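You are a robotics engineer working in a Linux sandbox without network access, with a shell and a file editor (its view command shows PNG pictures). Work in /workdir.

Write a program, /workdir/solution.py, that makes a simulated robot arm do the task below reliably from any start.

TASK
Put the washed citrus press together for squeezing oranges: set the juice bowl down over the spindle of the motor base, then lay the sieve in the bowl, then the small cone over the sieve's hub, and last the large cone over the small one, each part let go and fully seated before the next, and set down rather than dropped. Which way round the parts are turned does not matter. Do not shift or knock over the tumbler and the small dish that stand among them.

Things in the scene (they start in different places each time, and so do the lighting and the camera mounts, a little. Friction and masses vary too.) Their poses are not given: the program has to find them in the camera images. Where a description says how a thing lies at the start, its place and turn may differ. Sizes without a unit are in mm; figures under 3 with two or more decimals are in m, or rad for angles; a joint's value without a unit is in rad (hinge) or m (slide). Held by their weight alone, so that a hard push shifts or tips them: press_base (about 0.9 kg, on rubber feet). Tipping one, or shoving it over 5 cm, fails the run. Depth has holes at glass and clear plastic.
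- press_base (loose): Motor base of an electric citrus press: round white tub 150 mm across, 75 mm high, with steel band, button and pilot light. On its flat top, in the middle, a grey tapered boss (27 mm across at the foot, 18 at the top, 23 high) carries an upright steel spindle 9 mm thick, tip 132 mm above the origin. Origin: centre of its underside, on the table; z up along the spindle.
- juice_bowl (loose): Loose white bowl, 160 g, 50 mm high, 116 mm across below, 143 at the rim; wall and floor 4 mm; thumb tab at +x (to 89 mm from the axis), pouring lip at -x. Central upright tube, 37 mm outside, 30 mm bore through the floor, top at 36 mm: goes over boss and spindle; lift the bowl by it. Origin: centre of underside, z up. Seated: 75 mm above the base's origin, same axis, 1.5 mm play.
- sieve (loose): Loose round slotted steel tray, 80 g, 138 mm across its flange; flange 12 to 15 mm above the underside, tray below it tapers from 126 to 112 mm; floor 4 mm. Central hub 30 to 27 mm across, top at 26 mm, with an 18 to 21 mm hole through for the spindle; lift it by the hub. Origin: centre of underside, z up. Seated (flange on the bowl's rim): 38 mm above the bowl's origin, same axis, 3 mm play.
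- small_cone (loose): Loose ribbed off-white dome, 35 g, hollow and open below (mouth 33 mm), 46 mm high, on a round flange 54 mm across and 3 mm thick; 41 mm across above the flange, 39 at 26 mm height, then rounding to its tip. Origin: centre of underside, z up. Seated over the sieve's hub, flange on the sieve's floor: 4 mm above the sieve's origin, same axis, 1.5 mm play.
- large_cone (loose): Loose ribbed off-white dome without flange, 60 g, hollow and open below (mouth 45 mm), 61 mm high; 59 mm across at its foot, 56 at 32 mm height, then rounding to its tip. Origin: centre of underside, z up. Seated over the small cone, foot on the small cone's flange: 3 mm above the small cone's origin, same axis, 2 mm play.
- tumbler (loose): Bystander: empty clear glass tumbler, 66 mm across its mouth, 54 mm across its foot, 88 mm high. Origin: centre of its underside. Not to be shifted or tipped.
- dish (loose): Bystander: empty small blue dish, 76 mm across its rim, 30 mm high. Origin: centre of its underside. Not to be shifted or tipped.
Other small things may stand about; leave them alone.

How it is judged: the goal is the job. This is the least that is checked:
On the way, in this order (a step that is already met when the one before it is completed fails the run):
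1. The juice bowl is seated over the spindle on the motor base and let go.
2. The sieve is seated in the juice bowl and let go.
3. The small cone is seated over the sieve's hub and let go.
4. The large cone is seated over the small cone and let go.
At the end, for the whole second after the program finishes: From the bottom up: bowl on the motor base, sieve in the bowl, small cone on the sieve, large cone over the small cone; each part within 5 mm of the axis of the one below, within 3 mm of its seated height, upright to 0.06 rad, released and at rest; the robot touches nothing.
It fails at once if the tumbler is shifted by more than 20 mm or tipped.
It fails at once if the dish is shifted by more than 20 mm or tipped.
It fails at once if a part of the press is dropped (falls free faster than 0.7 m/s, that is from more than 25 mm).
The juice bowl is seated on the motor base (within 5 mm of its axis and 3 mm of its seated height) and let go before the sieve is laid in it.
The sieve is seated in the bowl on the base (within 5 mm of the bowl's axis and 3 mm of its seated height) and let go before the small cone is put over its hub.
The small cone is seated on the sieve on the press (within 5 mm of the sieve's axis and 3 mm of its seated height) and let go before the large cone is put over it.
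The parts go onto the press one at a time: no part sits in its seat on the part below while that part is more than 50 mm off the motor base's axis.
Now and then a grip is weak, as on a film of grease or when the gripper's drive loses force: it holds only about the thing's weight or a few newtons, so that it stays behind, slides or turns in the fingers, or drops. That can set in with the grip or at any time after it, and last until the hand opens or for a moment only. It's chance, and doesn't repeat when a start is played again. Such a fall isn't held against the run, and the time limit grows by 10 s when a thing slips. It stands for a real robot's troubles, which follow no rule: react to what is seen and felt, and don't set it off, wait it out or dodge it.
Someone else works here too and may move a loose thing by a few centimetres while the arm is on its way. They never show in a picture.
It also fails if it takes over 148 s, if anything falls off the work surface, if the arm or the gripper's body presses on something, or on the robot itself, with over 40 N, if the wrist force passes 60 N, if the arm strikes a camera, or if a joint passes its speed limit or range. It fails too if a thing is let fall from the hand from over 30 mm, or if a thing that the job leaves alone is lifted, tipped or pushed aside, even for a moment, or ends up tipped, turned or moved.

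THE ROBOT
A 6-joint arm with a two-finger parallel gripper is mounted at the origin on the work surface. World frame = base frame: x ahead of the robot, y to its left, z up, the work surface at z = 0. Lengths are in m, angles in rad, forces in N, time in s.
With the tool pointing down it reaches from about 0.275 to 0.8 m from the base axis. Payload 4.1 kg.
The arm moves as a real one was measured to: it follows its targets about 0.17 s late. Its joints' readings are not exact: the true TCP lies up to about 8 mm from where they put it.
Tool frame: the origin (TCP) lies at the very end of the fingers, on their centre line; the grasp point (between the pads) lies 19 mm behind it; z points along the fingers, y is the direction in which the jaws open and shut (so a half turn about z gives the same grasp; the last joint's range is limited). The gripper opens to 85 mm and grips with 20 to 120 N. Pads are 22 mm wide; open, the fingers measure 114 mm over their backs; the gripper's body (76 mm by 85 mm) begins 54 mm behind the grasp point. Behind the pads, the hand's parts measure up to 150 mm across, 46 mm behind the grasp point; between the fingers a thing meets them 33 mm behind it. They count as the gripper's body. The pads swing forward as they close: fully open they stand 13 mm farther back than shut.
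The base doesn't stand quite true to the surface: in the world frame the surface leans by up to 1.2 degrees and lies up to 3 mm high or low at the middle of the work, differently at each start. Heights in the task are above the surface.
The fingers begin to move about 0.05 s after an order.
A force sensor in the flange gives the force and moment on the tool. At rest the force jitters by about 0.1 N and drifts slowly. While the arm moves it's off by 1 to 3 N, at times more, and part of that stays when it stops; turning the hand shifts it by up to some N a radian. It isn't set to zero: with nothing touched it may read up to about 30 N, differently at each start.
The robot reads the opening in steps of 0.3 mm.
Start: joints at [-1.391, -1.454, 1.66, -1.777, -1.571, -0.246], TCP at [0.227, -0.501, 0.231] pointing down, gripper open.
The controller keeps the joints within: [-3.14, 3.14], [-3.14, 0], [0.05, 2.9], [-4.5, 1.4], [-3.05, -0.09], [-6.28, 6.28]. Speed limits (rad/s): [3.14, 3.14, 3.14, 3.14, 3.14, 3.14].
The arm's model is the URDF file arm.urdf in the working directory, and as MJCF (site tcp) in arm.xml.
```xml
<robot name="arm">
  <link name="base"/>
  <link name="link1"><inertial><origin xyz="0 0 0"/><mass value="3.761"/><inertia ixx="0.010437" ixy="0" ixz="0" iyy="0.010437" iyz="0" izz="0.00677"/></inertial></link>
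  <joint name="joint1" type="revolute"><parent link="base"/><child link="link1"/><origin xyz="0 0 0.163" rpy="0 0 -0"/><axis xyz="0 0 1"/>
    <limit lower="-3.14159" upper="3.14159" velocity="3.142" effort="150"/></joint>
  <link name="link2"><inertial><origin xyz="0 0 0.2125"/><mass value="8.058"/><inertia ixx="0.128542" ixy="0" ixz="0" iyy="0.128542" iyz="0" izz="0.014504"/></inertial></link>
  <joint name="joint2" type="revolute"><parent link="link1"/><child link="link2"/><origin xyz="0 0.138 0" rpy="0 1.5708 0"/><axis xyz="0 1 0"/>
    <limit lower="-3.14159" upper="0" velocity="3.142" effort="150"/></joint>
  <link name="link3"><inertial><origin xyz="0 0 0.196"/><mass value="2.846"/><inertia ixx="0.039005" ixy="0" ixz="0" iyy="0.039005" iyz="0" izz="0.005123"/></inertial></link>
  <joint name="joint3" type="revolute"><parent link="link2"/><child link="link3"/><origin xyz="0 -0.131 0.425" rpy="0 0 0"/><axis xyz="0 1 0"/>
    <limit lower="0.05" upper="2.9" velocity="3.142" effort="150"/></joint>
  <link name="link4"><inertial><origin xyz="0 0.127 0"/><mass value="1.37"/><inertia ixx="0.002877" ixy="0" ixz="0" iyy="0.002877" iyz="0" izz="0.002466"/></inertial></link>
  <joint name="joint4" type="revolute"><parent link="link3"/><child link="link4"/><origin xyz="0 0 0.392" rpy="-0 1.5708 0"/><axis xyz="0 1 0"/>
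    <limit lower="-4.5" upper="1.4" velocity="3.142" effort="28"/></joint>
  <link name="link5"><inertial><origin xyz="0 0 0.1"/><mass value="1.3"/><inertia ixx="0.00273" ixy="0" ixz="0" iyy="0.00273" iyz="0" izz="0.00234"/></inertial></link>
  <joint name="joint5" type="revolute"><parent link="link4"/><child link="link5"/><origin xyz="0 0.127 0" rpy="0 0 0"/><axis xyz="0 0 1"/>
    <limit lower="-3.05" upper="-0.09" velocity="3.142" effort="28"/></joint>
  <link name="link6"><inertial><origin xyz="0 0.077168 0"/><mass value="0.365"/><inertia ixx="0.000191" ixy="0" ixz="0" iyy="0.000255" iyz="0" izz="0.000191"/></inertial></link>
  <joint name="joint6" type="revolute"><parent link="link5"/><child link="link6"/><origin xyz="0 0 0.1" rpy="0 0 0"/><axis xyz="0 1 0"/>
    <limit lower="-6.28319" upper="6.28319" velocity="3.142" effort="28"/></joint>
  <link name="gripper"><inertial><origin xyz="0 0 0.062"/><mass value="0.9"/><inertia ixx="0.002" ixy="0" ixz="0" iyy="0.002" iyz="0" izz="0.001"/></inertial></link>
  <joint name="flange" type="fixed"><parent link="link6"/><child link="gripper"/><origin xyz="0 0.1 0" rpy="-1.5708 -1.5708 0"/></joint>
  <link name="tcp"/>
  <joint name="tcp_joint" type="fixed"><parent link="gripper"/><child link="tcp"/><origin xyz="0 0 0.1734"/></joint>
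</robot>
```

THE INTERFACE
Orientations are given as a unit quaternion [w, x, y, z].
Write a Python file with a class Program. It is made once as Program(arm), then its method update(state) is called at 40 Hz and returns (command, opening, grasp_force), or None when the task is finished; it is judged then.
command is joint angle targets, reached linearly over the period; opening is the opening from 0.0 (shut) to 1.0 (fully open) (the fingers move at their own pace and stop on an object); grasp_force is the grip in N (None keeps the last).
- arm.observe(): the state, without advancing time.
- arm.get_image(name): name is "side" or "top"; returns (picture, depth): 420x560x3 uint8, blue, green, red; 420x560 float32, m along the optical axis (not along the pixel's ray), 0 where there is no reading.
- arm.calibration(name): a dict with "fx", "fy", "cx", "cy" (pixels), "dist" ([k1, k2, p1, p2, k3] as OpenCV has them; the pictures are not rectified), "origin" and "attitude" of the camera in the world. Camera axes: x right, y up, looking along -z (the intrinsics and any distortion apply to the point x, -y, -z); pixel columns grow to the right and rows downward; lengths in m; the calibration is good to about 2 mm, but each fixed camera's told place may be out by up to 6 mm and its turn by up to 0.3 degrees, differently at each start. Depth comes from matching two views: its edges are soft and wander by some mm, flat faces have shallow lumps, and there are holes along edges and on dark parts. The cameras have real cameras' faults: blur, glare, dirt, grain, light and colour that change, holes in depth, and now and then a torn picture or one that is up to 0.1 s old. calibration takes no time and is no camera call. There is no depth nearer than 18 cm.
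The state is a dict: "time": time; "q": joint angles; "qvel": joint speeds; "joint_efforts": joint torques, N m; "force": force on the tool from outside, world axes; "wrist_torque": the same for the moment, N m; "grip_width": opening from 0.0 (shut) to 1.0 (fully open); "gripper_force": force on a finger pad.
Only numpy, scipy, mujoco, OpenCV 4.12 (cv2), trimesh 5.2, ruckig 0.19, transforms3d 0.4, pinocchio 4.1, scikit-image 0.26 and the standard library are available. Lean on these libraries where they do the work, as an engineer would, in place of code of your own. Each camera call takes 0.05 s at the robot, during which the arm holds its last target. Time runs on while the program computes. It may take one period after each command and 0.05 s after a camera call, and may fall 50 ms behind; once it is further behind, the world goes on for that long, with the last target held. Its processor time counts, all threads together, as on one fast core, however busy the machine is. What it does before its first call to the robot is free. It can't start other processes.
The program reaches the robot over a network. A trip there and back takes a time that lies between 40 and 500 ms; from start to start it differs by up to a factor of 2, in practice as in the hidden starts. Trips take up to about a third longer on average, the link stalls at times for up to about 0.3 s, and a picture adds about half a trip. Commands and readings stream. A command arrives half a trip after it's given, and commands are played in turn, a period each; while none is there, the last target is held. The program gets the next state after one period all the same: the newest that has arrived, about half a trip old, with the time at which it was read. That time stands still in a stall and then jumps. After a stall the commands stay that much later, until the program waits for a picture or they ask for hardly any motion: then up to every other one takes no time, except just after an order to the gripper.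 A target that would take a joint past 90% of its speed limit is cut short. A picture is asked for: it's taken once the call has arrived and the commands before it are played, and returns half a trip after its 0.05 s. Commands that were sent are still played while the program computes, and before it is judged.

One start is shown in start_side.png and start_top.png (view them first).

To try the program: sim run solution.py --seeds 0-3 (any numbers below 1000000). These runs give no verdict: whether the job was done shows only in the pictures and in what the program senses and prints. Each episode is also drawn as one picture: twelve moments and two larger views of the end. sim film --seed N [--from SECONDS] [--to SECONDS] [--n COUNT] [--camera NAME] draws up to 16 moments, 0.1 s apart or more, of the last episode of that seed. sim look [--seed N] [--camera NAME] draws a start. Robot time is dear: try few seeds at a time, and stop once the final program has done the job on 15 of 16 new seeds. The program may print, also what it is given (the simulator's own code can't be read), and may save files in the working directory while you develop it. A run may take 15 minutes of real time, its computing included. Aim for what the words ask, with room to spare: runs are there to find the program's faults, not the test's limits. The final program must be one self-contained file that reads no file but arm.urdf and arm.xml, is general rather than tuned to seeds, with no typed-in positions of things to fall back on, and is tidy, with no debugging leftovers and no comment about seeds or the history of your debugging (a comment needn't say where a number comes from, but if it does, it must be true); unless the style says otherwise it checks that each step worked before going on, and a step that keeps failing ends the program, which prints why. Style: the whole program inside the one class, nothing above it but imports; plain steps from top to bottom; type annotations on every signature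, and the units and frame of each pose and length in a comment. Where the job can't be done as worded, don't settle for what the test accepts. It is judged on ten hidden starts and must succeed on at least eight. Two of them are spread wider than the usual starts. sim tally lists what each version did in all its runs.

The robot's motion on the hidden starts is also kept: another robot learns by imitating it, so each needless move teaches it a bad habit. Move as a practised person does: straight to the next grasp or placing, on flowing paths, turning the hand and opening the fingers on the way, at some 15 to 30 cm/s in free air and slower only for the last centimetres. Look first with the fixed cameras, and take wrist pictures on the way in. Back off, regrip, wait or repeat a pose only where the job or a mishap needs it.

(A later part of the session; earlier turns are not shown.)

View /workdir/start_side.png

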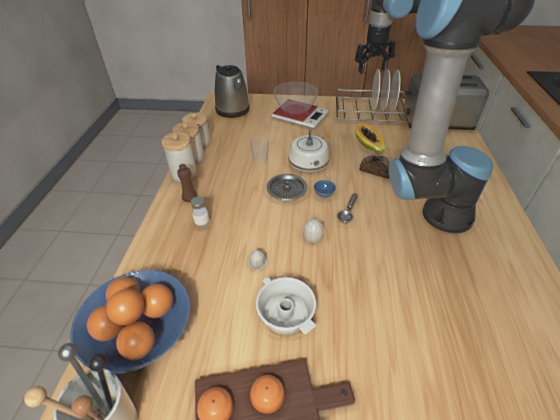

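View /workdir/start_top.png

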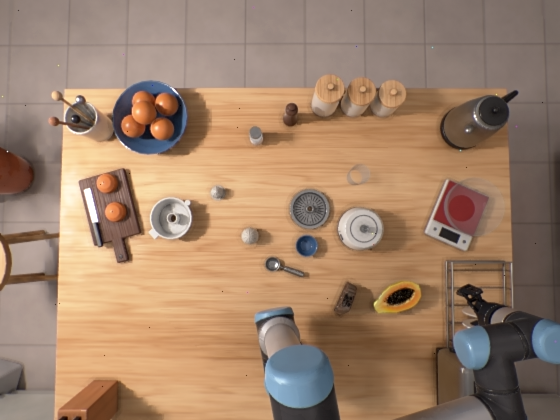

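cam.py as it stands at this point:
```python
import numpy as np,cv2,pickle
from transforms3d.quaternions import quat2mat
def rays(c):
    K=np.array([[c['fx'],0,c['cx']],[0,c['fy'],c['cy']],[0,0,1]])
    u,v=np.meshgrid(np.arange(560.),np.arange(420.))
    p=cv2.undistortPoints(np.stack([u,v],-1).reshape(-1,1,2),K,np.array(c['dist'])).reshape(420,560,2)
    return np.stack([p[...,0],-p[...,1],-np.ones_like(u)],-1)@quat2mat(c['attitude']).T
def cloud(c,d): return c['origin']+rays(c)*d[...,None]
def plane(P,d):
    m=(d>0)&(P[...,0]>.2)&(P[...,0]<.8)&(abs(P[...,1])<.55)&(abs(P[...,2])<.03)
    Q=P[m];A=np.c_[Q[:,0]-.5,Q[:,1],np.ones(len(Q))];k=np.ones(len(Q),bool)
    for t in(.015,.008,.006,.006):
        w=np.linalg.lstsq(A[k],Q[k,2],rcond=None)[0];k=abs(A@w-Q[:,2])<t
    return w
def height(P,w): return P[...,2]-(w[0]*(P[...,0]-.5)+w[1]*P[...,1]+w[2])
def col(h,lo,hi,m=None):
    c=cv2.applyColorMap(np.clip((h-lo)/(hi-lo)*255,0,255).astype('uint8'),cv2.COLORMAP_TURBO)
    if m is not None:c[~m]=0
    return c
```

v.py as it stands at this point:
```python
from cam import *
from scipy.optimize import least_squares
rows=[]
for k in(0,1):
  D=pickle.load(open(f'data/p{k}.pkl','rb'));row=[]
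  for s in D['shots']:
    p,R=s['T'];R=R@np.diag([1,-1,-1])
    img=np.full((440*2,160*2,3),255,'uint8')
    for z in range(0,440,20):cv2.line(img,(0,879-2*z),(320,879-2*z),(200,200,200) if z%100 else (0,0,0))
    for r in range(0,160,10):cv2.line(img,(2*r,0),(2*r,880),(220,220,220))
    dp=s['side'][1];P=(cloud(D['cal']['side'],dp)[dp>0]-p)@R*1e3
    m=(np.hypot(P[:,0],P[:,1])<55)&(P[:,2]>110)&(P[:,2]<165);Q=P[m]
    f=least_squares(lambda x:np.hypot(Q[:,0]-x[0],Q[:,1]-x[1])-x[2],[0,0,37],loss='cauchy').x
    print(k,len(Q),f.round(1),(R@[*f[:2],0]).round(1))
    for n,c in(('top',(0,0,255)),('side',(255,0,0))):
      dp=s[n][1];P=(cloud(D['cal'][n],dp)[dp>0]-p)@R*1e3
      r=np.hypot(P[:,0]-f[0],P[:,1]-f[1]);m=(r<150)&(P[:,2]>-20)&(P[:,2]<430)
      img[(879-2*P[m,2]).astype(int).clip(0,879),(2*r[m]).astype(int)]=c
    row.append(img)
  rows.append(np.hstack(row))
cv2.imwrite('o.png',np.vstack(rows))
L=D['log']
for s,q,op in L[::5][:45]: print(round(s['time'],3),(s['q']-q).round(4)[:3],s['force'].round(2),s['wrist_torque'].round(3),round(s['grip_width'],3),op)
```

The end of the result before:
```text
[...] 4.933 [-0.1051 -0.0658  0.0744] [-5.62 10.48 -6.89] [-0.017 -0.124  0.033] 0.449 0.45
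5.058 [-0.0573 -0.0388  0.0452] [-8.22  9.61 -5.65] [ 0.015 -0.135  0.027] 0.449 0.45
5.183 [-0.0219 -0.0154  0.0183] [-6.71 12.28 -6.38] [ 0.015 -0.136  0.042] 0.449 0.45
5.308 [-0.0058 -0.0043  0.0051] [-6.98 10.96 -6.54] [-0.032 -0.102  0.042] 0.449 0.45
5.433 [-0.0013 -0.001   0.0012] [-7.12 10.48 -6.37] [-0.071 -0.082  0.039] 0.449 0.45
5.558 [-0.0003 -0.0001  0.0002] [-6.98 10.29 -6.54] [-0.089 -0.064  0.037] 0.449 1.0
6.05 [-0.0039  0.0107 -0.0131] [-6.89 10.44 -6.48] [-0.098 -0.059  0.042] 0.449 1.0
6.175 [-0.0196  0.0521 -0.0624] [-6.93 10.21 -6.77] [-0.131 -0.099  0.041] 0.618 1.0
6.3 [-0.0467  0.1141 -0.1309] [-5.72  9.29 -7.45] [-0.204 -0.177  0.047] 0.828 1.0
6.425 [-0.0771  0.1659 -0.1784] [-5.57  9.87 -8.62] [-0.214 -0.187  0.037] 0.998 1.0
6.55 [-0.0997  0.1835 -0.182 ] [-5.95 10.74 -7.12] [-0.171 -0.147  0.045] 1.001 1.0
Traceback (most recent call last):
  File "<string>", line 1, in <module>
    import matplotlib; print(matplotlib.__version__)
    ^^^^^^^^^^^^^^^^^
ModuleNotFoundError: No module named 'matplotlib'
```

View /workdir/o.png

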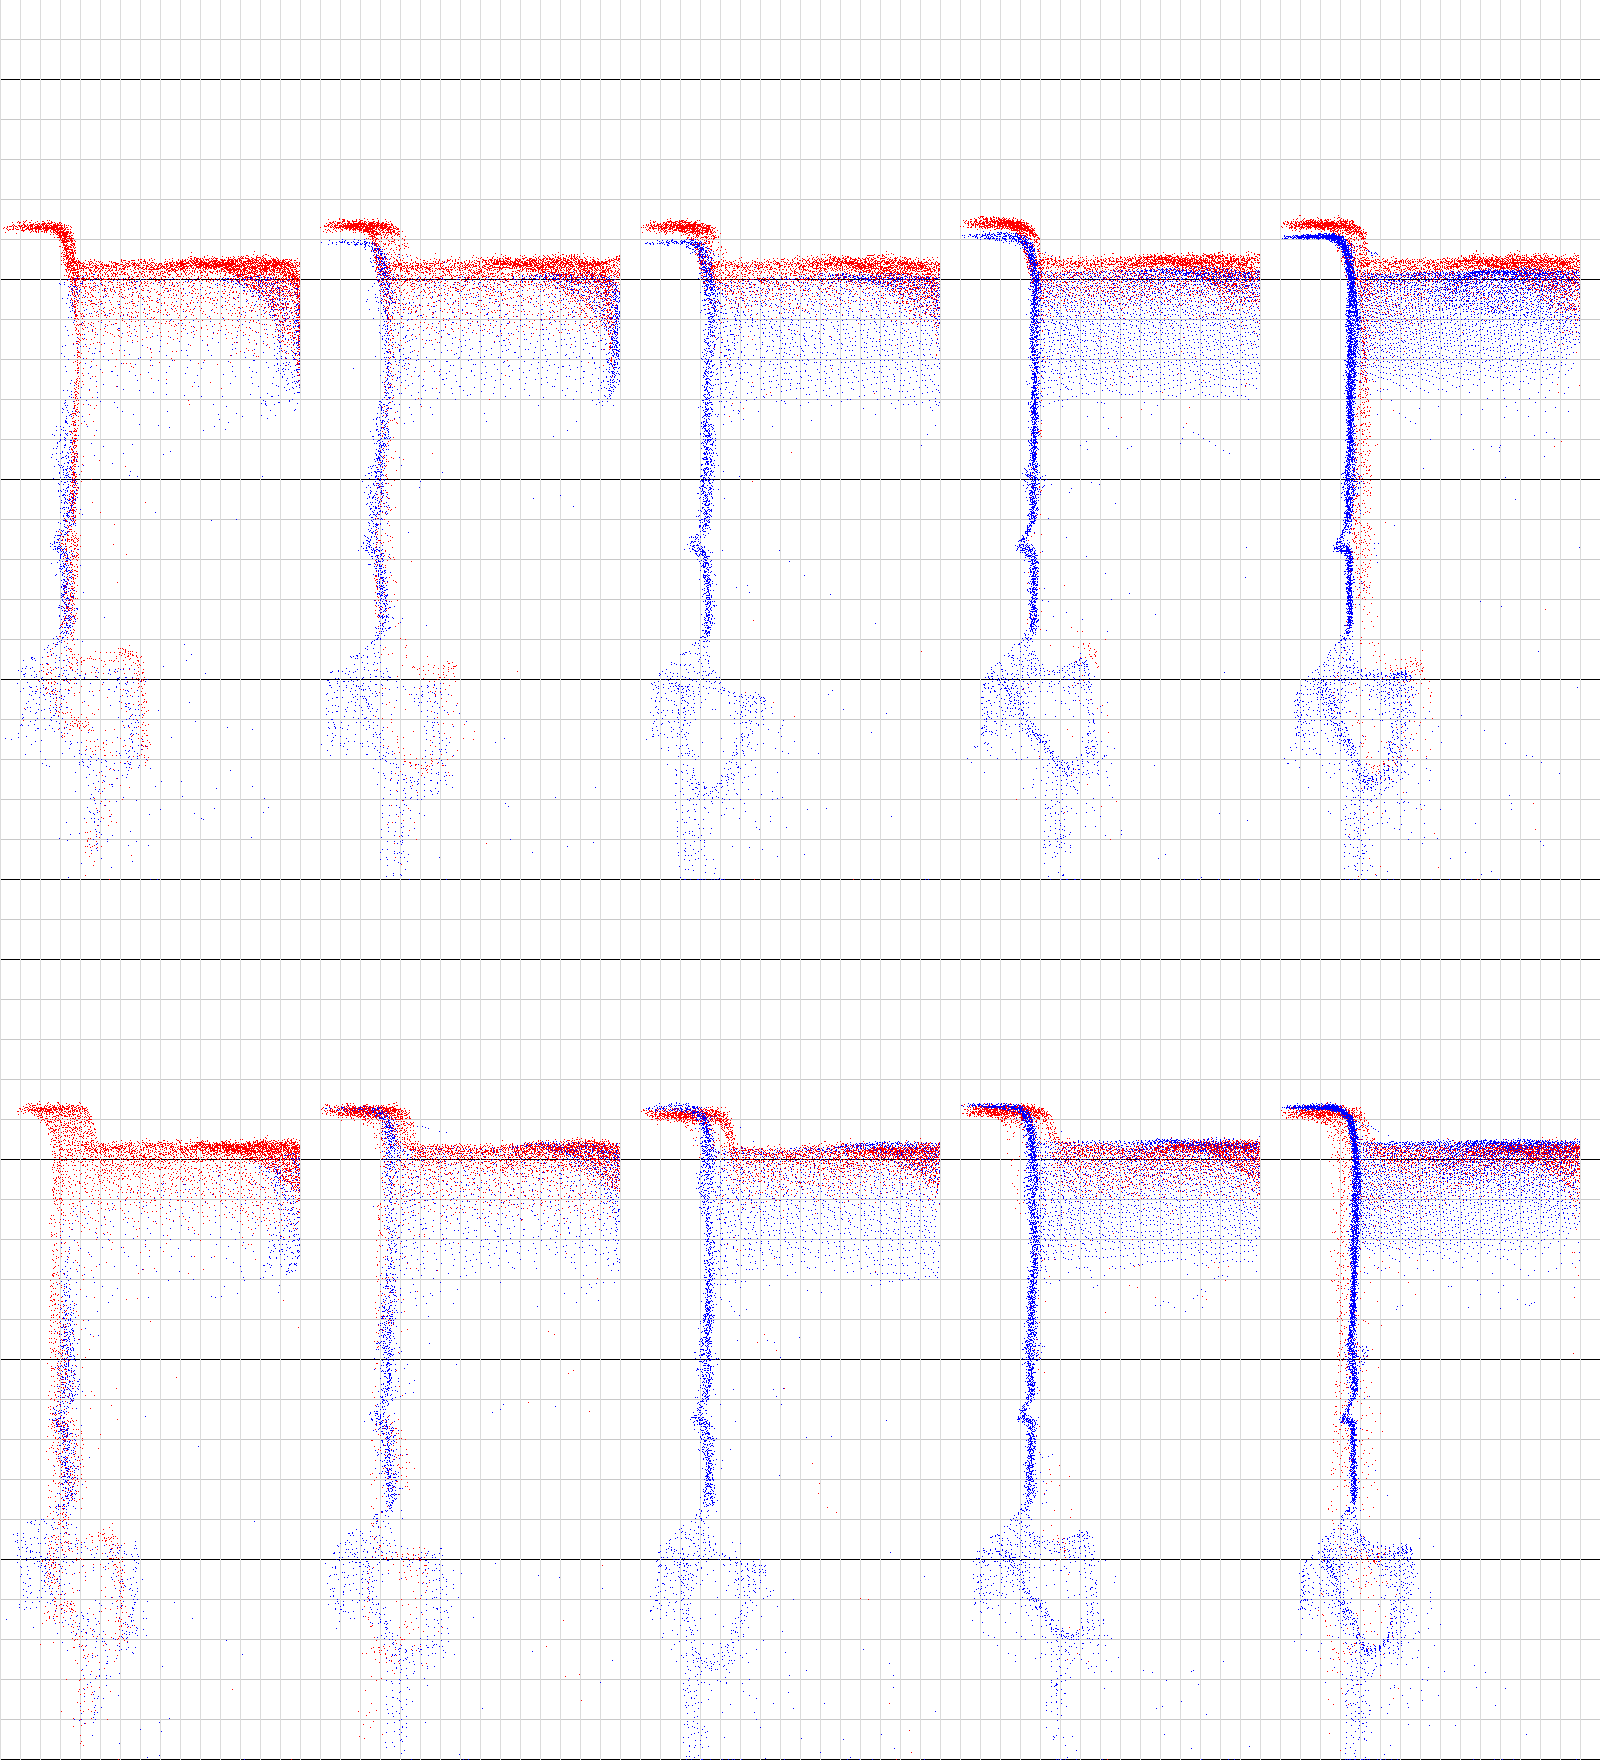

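```bash
cd /workdir; cat > v.py <<'E'
from cam import *
out=[]
for i in (0,5,6,9,11,8):
    d=pickle.load(open(f'data/g{i}.pkl','rb'));row=[]
    for n in('top','side'):
        im,dp=d[n][0]
        P=cloud(d['cal'][n],dp);w=plane(P,dp);h=height(P,w)
        c=col(h,-.01,.1,dp>0)
        row.append(c[80:320,60:500] if n=='top' else c[110:350,140:420])
    out.append(np.hstack(row))
cv2.imwrite('o.png',cv2.resize(np.vstack([np.hstack(out[i:i+2]) for i in(0,2,4)]),None,fx=1.4,fy=1.4,interpolation=cv2.INTER_NEAREST))
E
python3 v.py
```

View /workdir/o.png

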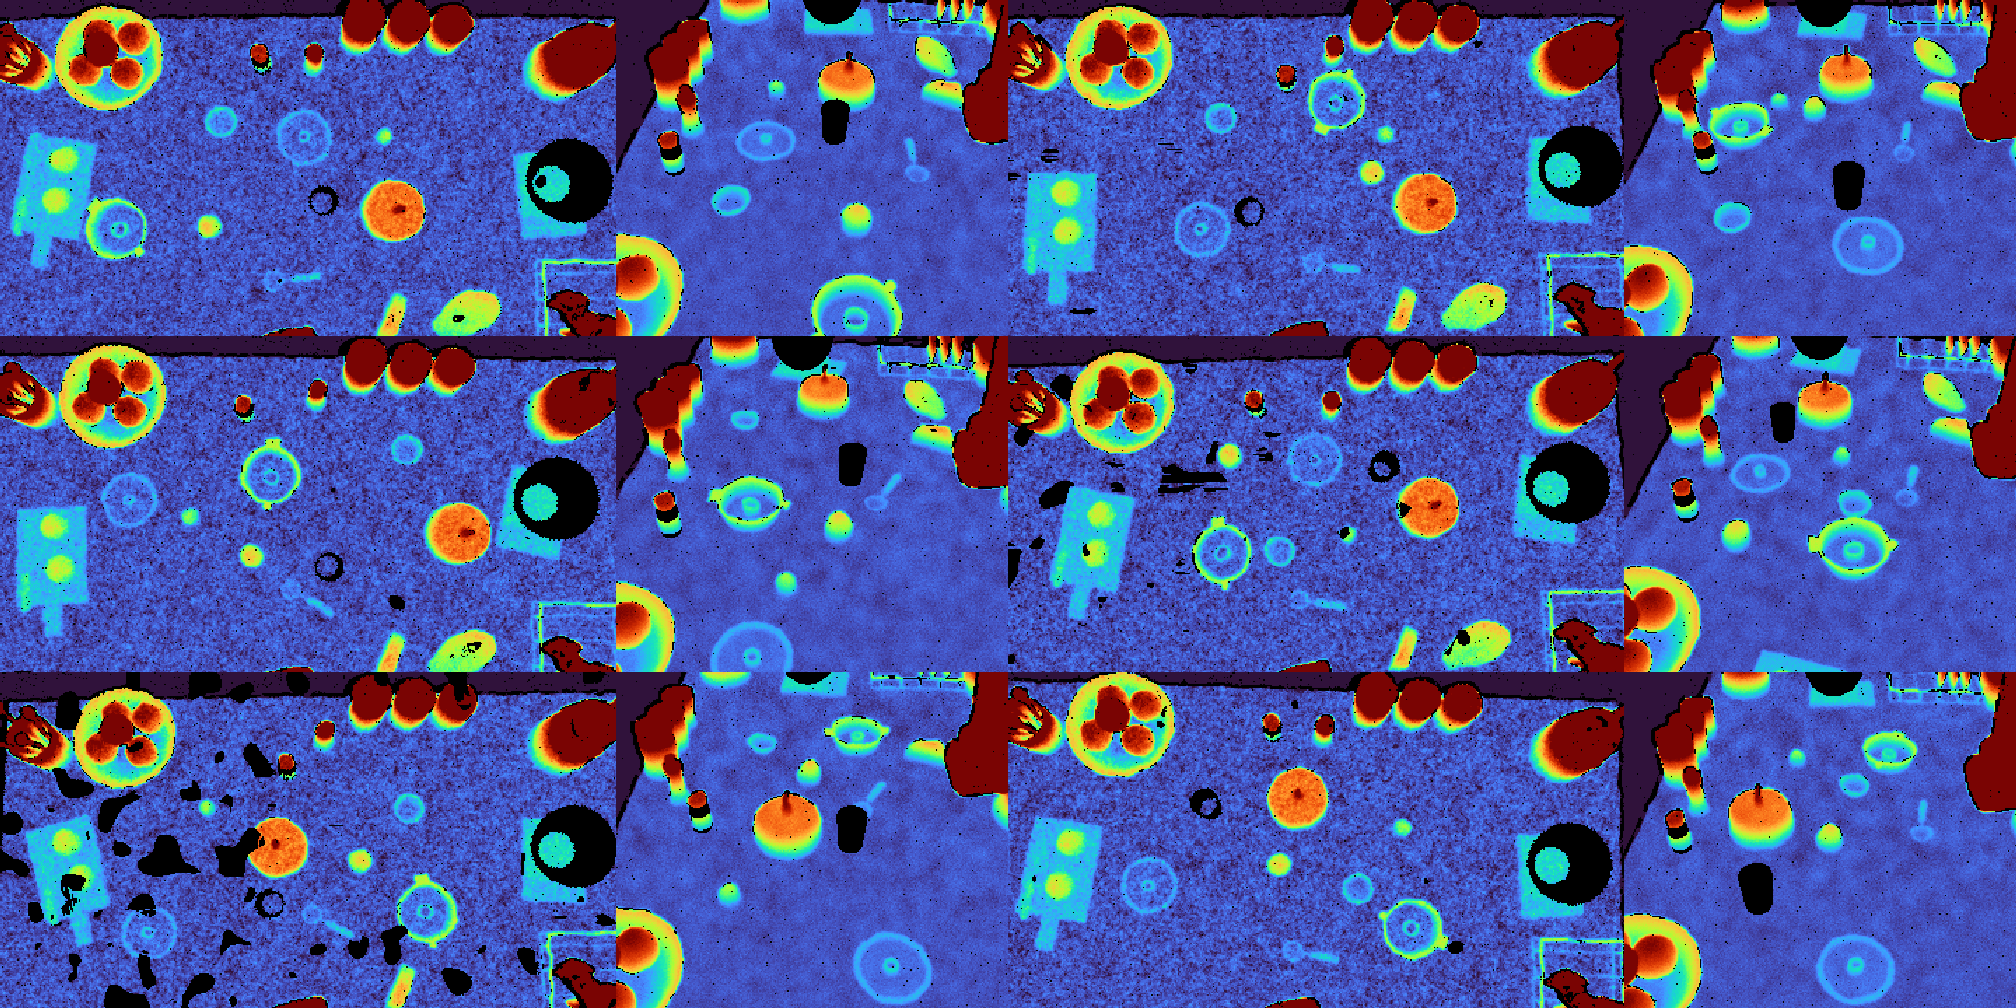

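```bash
cd /workdir; cat > fit.py <<'E'
from cam import *
from scipy import ndimage as ndi
PROF={k:np.array(v)*1e-3 for k,v in dict(
 base=[(75,0),(75,45),(72,62),(66,72),(60,75),(13.5,75),(9,98),(4.5,98),(4.5,132),(0,132)],
 bowl=[(58,0),(71.5,50),(67.5,50),(55,4),(18.5,4),(18.5,36),(15,36),(15,0)],
 sieve=[(56,0),(63,12),(69,12),(69,15),(61,15),(54,4),(15,4),(13.5,26),(9,26),(10.5,0)],
 small=[(27,0),(27,3),(20.5,3),(19.5,26),(16,35),(9,43),(0,46)],
 large=[(29.5,0),(28,32),(23,45),(13,56),(0,61)],
 hand=[(37.5,122),(37.5,163),(32,165),(32,170),(37.5,180),(38.5,235),(38.5,305),(35,320),(28,326),(0,327)]).items()}
def cast(prof,org,F,co,dirs):
    o=(co-org)@F;d=dirs@F
    B=d[...,:2]/d[...,2:];A=o[:2]-B*o[2]
    aa,ab,bb=(A*A).sum(-1),(A*B).sum(-1),(B*B).sum(-1)
    top=np.full(aa.shape,-np.inf)
    for (r0,z0),(r1,z1) in zip(prof[:-1],prof[1:]):
        dr,dz=r1-r0,z1-z0
        a=bb*dz*dz-dr*dr;b=(ab+bb*z0)*dz-r0*dr;c=aa+2*ab*z0+bb*z0*z0-r0*r0
        with np.errstate(all='ignore'):
            q=np.sqrt(b*b-a*c)
            for s in((-b+q)/a,(-b-q)/a):
                top=np.where((s>=0)&(s<=1),np.maximum(top,z0+s*dz),top)
    return (top-o[2])/d[...,2]
class View:
    def __init__(s,c,dp,w=None):
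        s.c=c;s.dp=dp;s.o=c['origin'];s.R=quat2mat(c['attitude']);s.rays=rays(c);s.P=s.o+s.rays*dp[...,None]
        s.w=plane(s.P,dp) if w is None else w
        n=np.array([-s.w[0],-s.w[1],1]);n/=np.linalg.norm(n);x=np.cross([0,1,0],n);x/=np.linalg.norm(x);s.F=np.c_[x,np.cross(n,x),n]
        s.p0=np.array([.5,0,s.w[2]]);s.h=height(s.P,s.w)
    def on(s,x,y,h=0): return np.array([x,y,s.w[0]*(x-.5)+s.w[1]*y+s.w[2]])+h*s.F[:,2]
    def proj(s,p):
        c=s.c;v=(np.atleast_2d(p)-s.o)@s.R*[1,-1,-1]
        return cv2.projectPoints(v,np.zeros(3),np.zeros(3),np.array([[c['fx'],0,c['cx']],[0,c['fy'],c['cy']],[0,0,1]]),np.array(c['dist']))[0][:,0]
    def roi(s,prof,p,m=.012):
        r=prof[:,0].max()+m;uv=s.proj(p+np.array([[a*r,b*r,z] for a in(-1,1) for b in(-1,1) for z in(prof[:,1].min()-m,prof[:,1].max()+m)]))
        lo=np.maximum(uv.min(0),0).astype(int);hi=np.minimum(uv.max(0)+1,[560,420]).astype(int)
        return np.s_[lo[1]:hi[1],lo[0]:hi[0]]
    def render(s,prof,p,sl,sig):
        d=cv2.resize(s.rays[sl],None,fx=2,fy=2,interpolation=cv2.INTER_LINEAR)
        t=np.minimum(cast(prof,p,s.F,s.o,d),((s.p0-s.o)@s.F[:,2])/(d@s.F[:,2]))
        return cv2.resize(cv2.GaussianBlur(t,(0,0),2*sig),None,fx=.5,fy=.5,interpolation=cv2.INTER_AREA)
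    def fit(s,prof,x,y,sig=.8,it=5,free=False):
        from scipy.optimize import least_squares
        sl=s.roi(prof,s.on(x,y));ob=s.dp[sl];m=ob>0
        p=np.array([x,y,0.]);n=3 if free else 2
        for i in range(it):
            t=s.render(prof,s.on(*p),sl,sig);r=(ob-t)[m]
            J=np.stack([(s.render(prof,s.on(*(p+e)),sl,sig)-s.render(prof,s.on(*(p-e)),sl,sig))[m]/.003 for e in np.eye(3)[:n]*.0015],1)
            v=.003**2+(J[:,:2]**2).sum(1)*.001**2
            W=1/v/(1+r*r/v/4)**2
            p[:n]+=np.linalg.solve(J.T@(J*W[:,None]),J.T@(W*r))
        return p,r,t,sl
def detect(V):
    res=.003;gx,gy=np.meshgrid(np.arange(.2,.85,res),np.arange(-.6,.6,res),indexing='ij')
    m=V.dp>0;i=np.round((V.P[m][:,:2]-[.2,-.6])/res).astype(int);h=V.h[m];k=(i>=0).all(1)&(i<gx.shape).all(1)
    S=np.zeros(gx.shape);N=S.copy();np.add.at(S,tuple(i[k].T),h[k]);np.add.at(N,tuple(i[k].T),1)
    Q=np.zeros(gx.shape);np.add.at(Q,tuple(i[k].T),h[k]**2)
    out={}
    for n in('base','bowl','sieve','small','large'):
        pr=PROF[n];R=int((pr[:,0].max()+.015)/res);u,v=np.meshgrid(*[np.arange(-R,R+1)*res]*2)
        T=10-cast(pr,np.zeros(3),np.eye(3),np.array([0,0,10.]),np.stack([u/10,v/10,-np.ones_like(u)],-1));T=cv2.GaussianBlur(np.maximum(T,0),(0,0),1)
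        M=(np.hypot(u,v)<=R*res)*1.
        f=lambda a,b:cv2.filter2D(a,-1,b,borderType=cv2.BORDER_CONSTANT)
        cost=(f(Q,M)-2*f(S,T*M)+f(N,T*T*M)+1e-2)/(f(N,T*T*M)+1e-3)
        j=np.unravel_index(cost.argmin(),cost.shape);out[n]=(gx[j],gy[j],cost[j])
    return out
if __name__=='__main__':
  R={};
  for i in range(12):
    d=pickle.load(open(f'data/g{i}.pkl','rb'));det=detect(View(d['cal']['top'],d['top'][0][1]))
    print(i,{k:np.round(v,2).tolist() for k,v in det.items()})
    for n in('top','side'):
      for j in range(3):
        V=View(d['cal'][n],d[n][j][1])
        for k,v in det.items(): R[i,n,j,k]=V.fit(PROF[k],*v[:2],it=7)[0][:2]
  pickle.dump(R,open('R.pkl','wb'))
E
cat > ev.py <<'E'
from fit import *
R=pickle.load(open('R.pkl','rb'));K=['base','bowl','sieve','small','large']
X=np.array([[[[R[i,n,j,k] for k in K] for j in range(3)] for n in('top','side')] for i in range(12)])*1e3
print('frame sd',np.sqrt(X.var(2,ddof=1).mean(0)).round(2).tolist())
D=X.mean(2);E=[]
for i in range(12):
    a,b=D[i];A=np.zeros((5,2,3));A[:,0,0]=A[:,1,1]=1;A[:,0,2]=-a[:,1];A[:,1,2]=a[:,0];A=A.reshape(10,3);y=(b-a).ravel()
    w=np.linalg.lstsq(A,y,rcond=None)[0];E.append((y-A@w).reshape(5,2));print(i,(b-a).mean(0).round(1),E[-1].round(1).tolist())
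print(np.mean(E,0).round(2).tolist(),np.std(E,0).round(2).tolist())
E
time python3 fit.py; python3 ev.py; cat > v.py <<'E'
from fit import *
R=pickle.load(open('R.pkl','rb'));K=['base','bowl','sieve','small','large']
img={k:np.full((600,400,3),255,'uint8') for k in K};res=[]
for i in range(12):
  d=pickle.load(open(f'data/g{i}.pkl','rb'))
  V=View(d['cal']['side'],d['side'][0][1]);row=[]
  for k in K:
    p=V.on(*R[i,'side',0,k]);Q=(V.P[V.dp>0]-p)@V.F*4e3;r=np.hypot(Q[:,0],Q[:,1]);m=(r<399)&(Q[:,2]<550)&(Q[:,2]>-39)
    img[k][(559-Q[m,2]).astype(int),r[m].astype(int)]=(255,0,0)
    sl=V.roi(PROF[k],p);row.append(cv2.resize(col(V.dp[sl]-V.render(PROF[k],p,sl,.8),-.015,.015,V.dp[sl]>0),(400,300),interpolation=0))
  if i in(1,3,8):res.append(np.hstack(row))
for k in K: cv2.polylines(img[k],[(PROF[k]*[4e3,-4e3]+[0,559]).astype('int32')],False,(0,0,255))
cv2.imwrite('o.png',np.vstack([np.hstack(list(img.values()))]+res))
E
python3 v.py
```

View /workdir/o.png

```text
0 {'base': [0.46, -0.22, 0.01], 'bowl': [0.42, 0.44, 0.51], 'sieve': [0.64, -0.0, 0.45], 'small': [0.64, -0.2, 0.15], 'large': [0.42, 0.22, 0.05]}
1 {'base': [0.55, 0.29, 0.02], 'bowl': [0.41, -0.29, 0.43], 'sieve': [0.67, -0.04, 0.45], 'small': [0.54, -0.2, 0.14], 'large': [0.57, 0.02, 0.05]}
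2 {'base': [0.7, -0.1, 0.02], 'bowl': [0.39, 0.31, 0.45], 'sieve': [0.35, -0.34, 0.46], 'small': [0.61, 0.34, 0.14], 'large': [0.5, -0.1, 0.06]}
3 {'base': [0.48, 0.32, 0.01], 'bowl': [0.57, -0.42, 0.5], 'sieve': [0.56, -0.02, 0.41], 'small': [0.38, 0.2, 0.14], 'large': [0.64, 0.11, 0.07]}
4 {'base': [0.7, -0.1, 0.01], 'bowl': [0.45, 0.38, 0.47], 'sieve': [0.45, -0.3, 0.48], 'small': [0.49, 0.06, 0.14], 'large': [0.57, 0.28, 0.06]}
5 {'base': [0.46, -0.27, 0.01], 'bowl': [0.71, -0.06, 0.42], 'sieve': [0.4, 0.27, 0.44], 'small': [0.63, -0.18, 0.15], 'large': [0.54, -0.14, 0.06]}
6 {'base': [0.5, -0.37, 0.02], 'bowl': [0.63, 0.08, 0.39], 'sieve': [0.57, 0.43, 0.47], 'small': [0.53, 0.27, 0.14], 'large': [0.44, 0.12, 0.04]}
7 {'base': [0.44, -0.22, 0.01], 'bowl': [0.57, 0.26, 0.46], 'sieve': [0.54, 0.1, 0.42], 'small': [0.51, -0.01, 0.11], 'large': [0.59, -0.11, 0.05]}
8 {'base': [0.66, 0.03, 0.01], 'bowl': [0.35, -0.25, 0.37], 'sieve': [0.44, 0.38, 0.46], 'small': [0.59, -0.23, 0.14], 'large': [0.5, 0.07, 0.04]}
9 {'base': [0.55, -0.28, 0.02], 'bowl': [0.45, 0.22, 0.36], 'sieve': [0.68, -0.01, 0.45], 'small': [0.49, -0.08, 0.21], 'large': [0.69, 0.2, 0.06]}
10 {'base': [0.41, -0.28, 0.01], 'bowl': [0.55, 0.24, 0.36], 'sieve': [0.65, -0.06, 0.43], 'small': [0.47, 0.05, 0.13], 'large': [0.49, -0.11, 0.05]}
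11 {'base': [0.54, 0.08, 0.01], 'bowl': [0.38, -0.28, 0.4], 'sieve': [0.33, 0.41, 0.55], 'small': [0.64, 0.26, 0.13], 'large': [0.51, -0.12, 0.05]}
frame sd [[[0.41, 0.55], [0.27, 0.35], [0.48, 0.35], [0.65, 0.77], [0.52, 0.65]], [[0.29, 0.34], [0.35, 0.31], [0.44, 0.43], [0.62, 0.52], [0.4, 0.47]]]
0 [-6.6  0.3] [[0.1, 0.3], [0.2, 0.9], [-1.0, 0.9], [1.1, -1.9], [-0.3, -0.2]]
1 [  2.9 -10.7] [[-0.2, -2.5], [0.3, -0.4], [1.0, 0.4], [-1.5, 1.7], [0.3, 0.9]]
2 [2.5 1.8] [[-1.5, -1.3], [-0.3, -0.7], [0.9, 0.2], [0.5, 0.8], [0.4, 0.9]]
3 [-0.3  3.3] [[-1.0, -1.4], [-1.3, -0.6], [0.6, 0.3], [1.2, -1.0], [0.5, 2.7]]
4 [ 3.1 -0.9] [[-1.0, -1.2], [0.8, -0.9], [1.8, 1.3], [-1.2, 1.9], [-0.4, -1.1]]
5 [ 2.3 -5.2] [[-1.1, -0.8], [0.8, -0.1], [-0.9, 1.2], [-0.1, -0.4], [1.3, 0.1]]
6 [2.2 5.6] [[0.3, -0.8], [-0.9, 0.6], [0.3, -0.6], [0.3, 0.7], [0.1, 0.1]]
7 [3.7 4.5] [[0.0, -0.2], [-0.2, 0.6], [0.5, -0.4], [-0.5, 0.5], [0.1, -0.6]]
8 [-3.4 -4.3] [[0.2, -2.3], [-0.3, 0.5], [-0.7, 0.2], [0.8, 0.7], [-0.0, 1.0]]
9 [-4.4  0.2] [[0.2, -0.4], [-0.2, 0.1], [-0.0, -0.4], [-0.5, 0.1], [0.4, 0.6]]
10 [-0.5  6.5] [[-0.3, -1.2], [-0.2, 1.4], [-0.1, -1.2], [-0.1, 1.1], [0.7, -0.1]]
11 [11.2 -3.3] [[1.1, -1.7], [-0.7, -0.3], [-0.4, -0.9], [0.9, 2.3], [-0.9, 0.6]]
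[[-0.26, -1.13], [-0.16, 0.09], [0.17, 0.09], [0.07, 0.54], [0.18, 0.41]] [[0.71, 0.78], [0.6, 0.69], [0.83, 0.78], [0.84, 1.16], [0.53, 0.92]]

real	0m23.666s
user	0m24.288s
sys	0m0.886s
```

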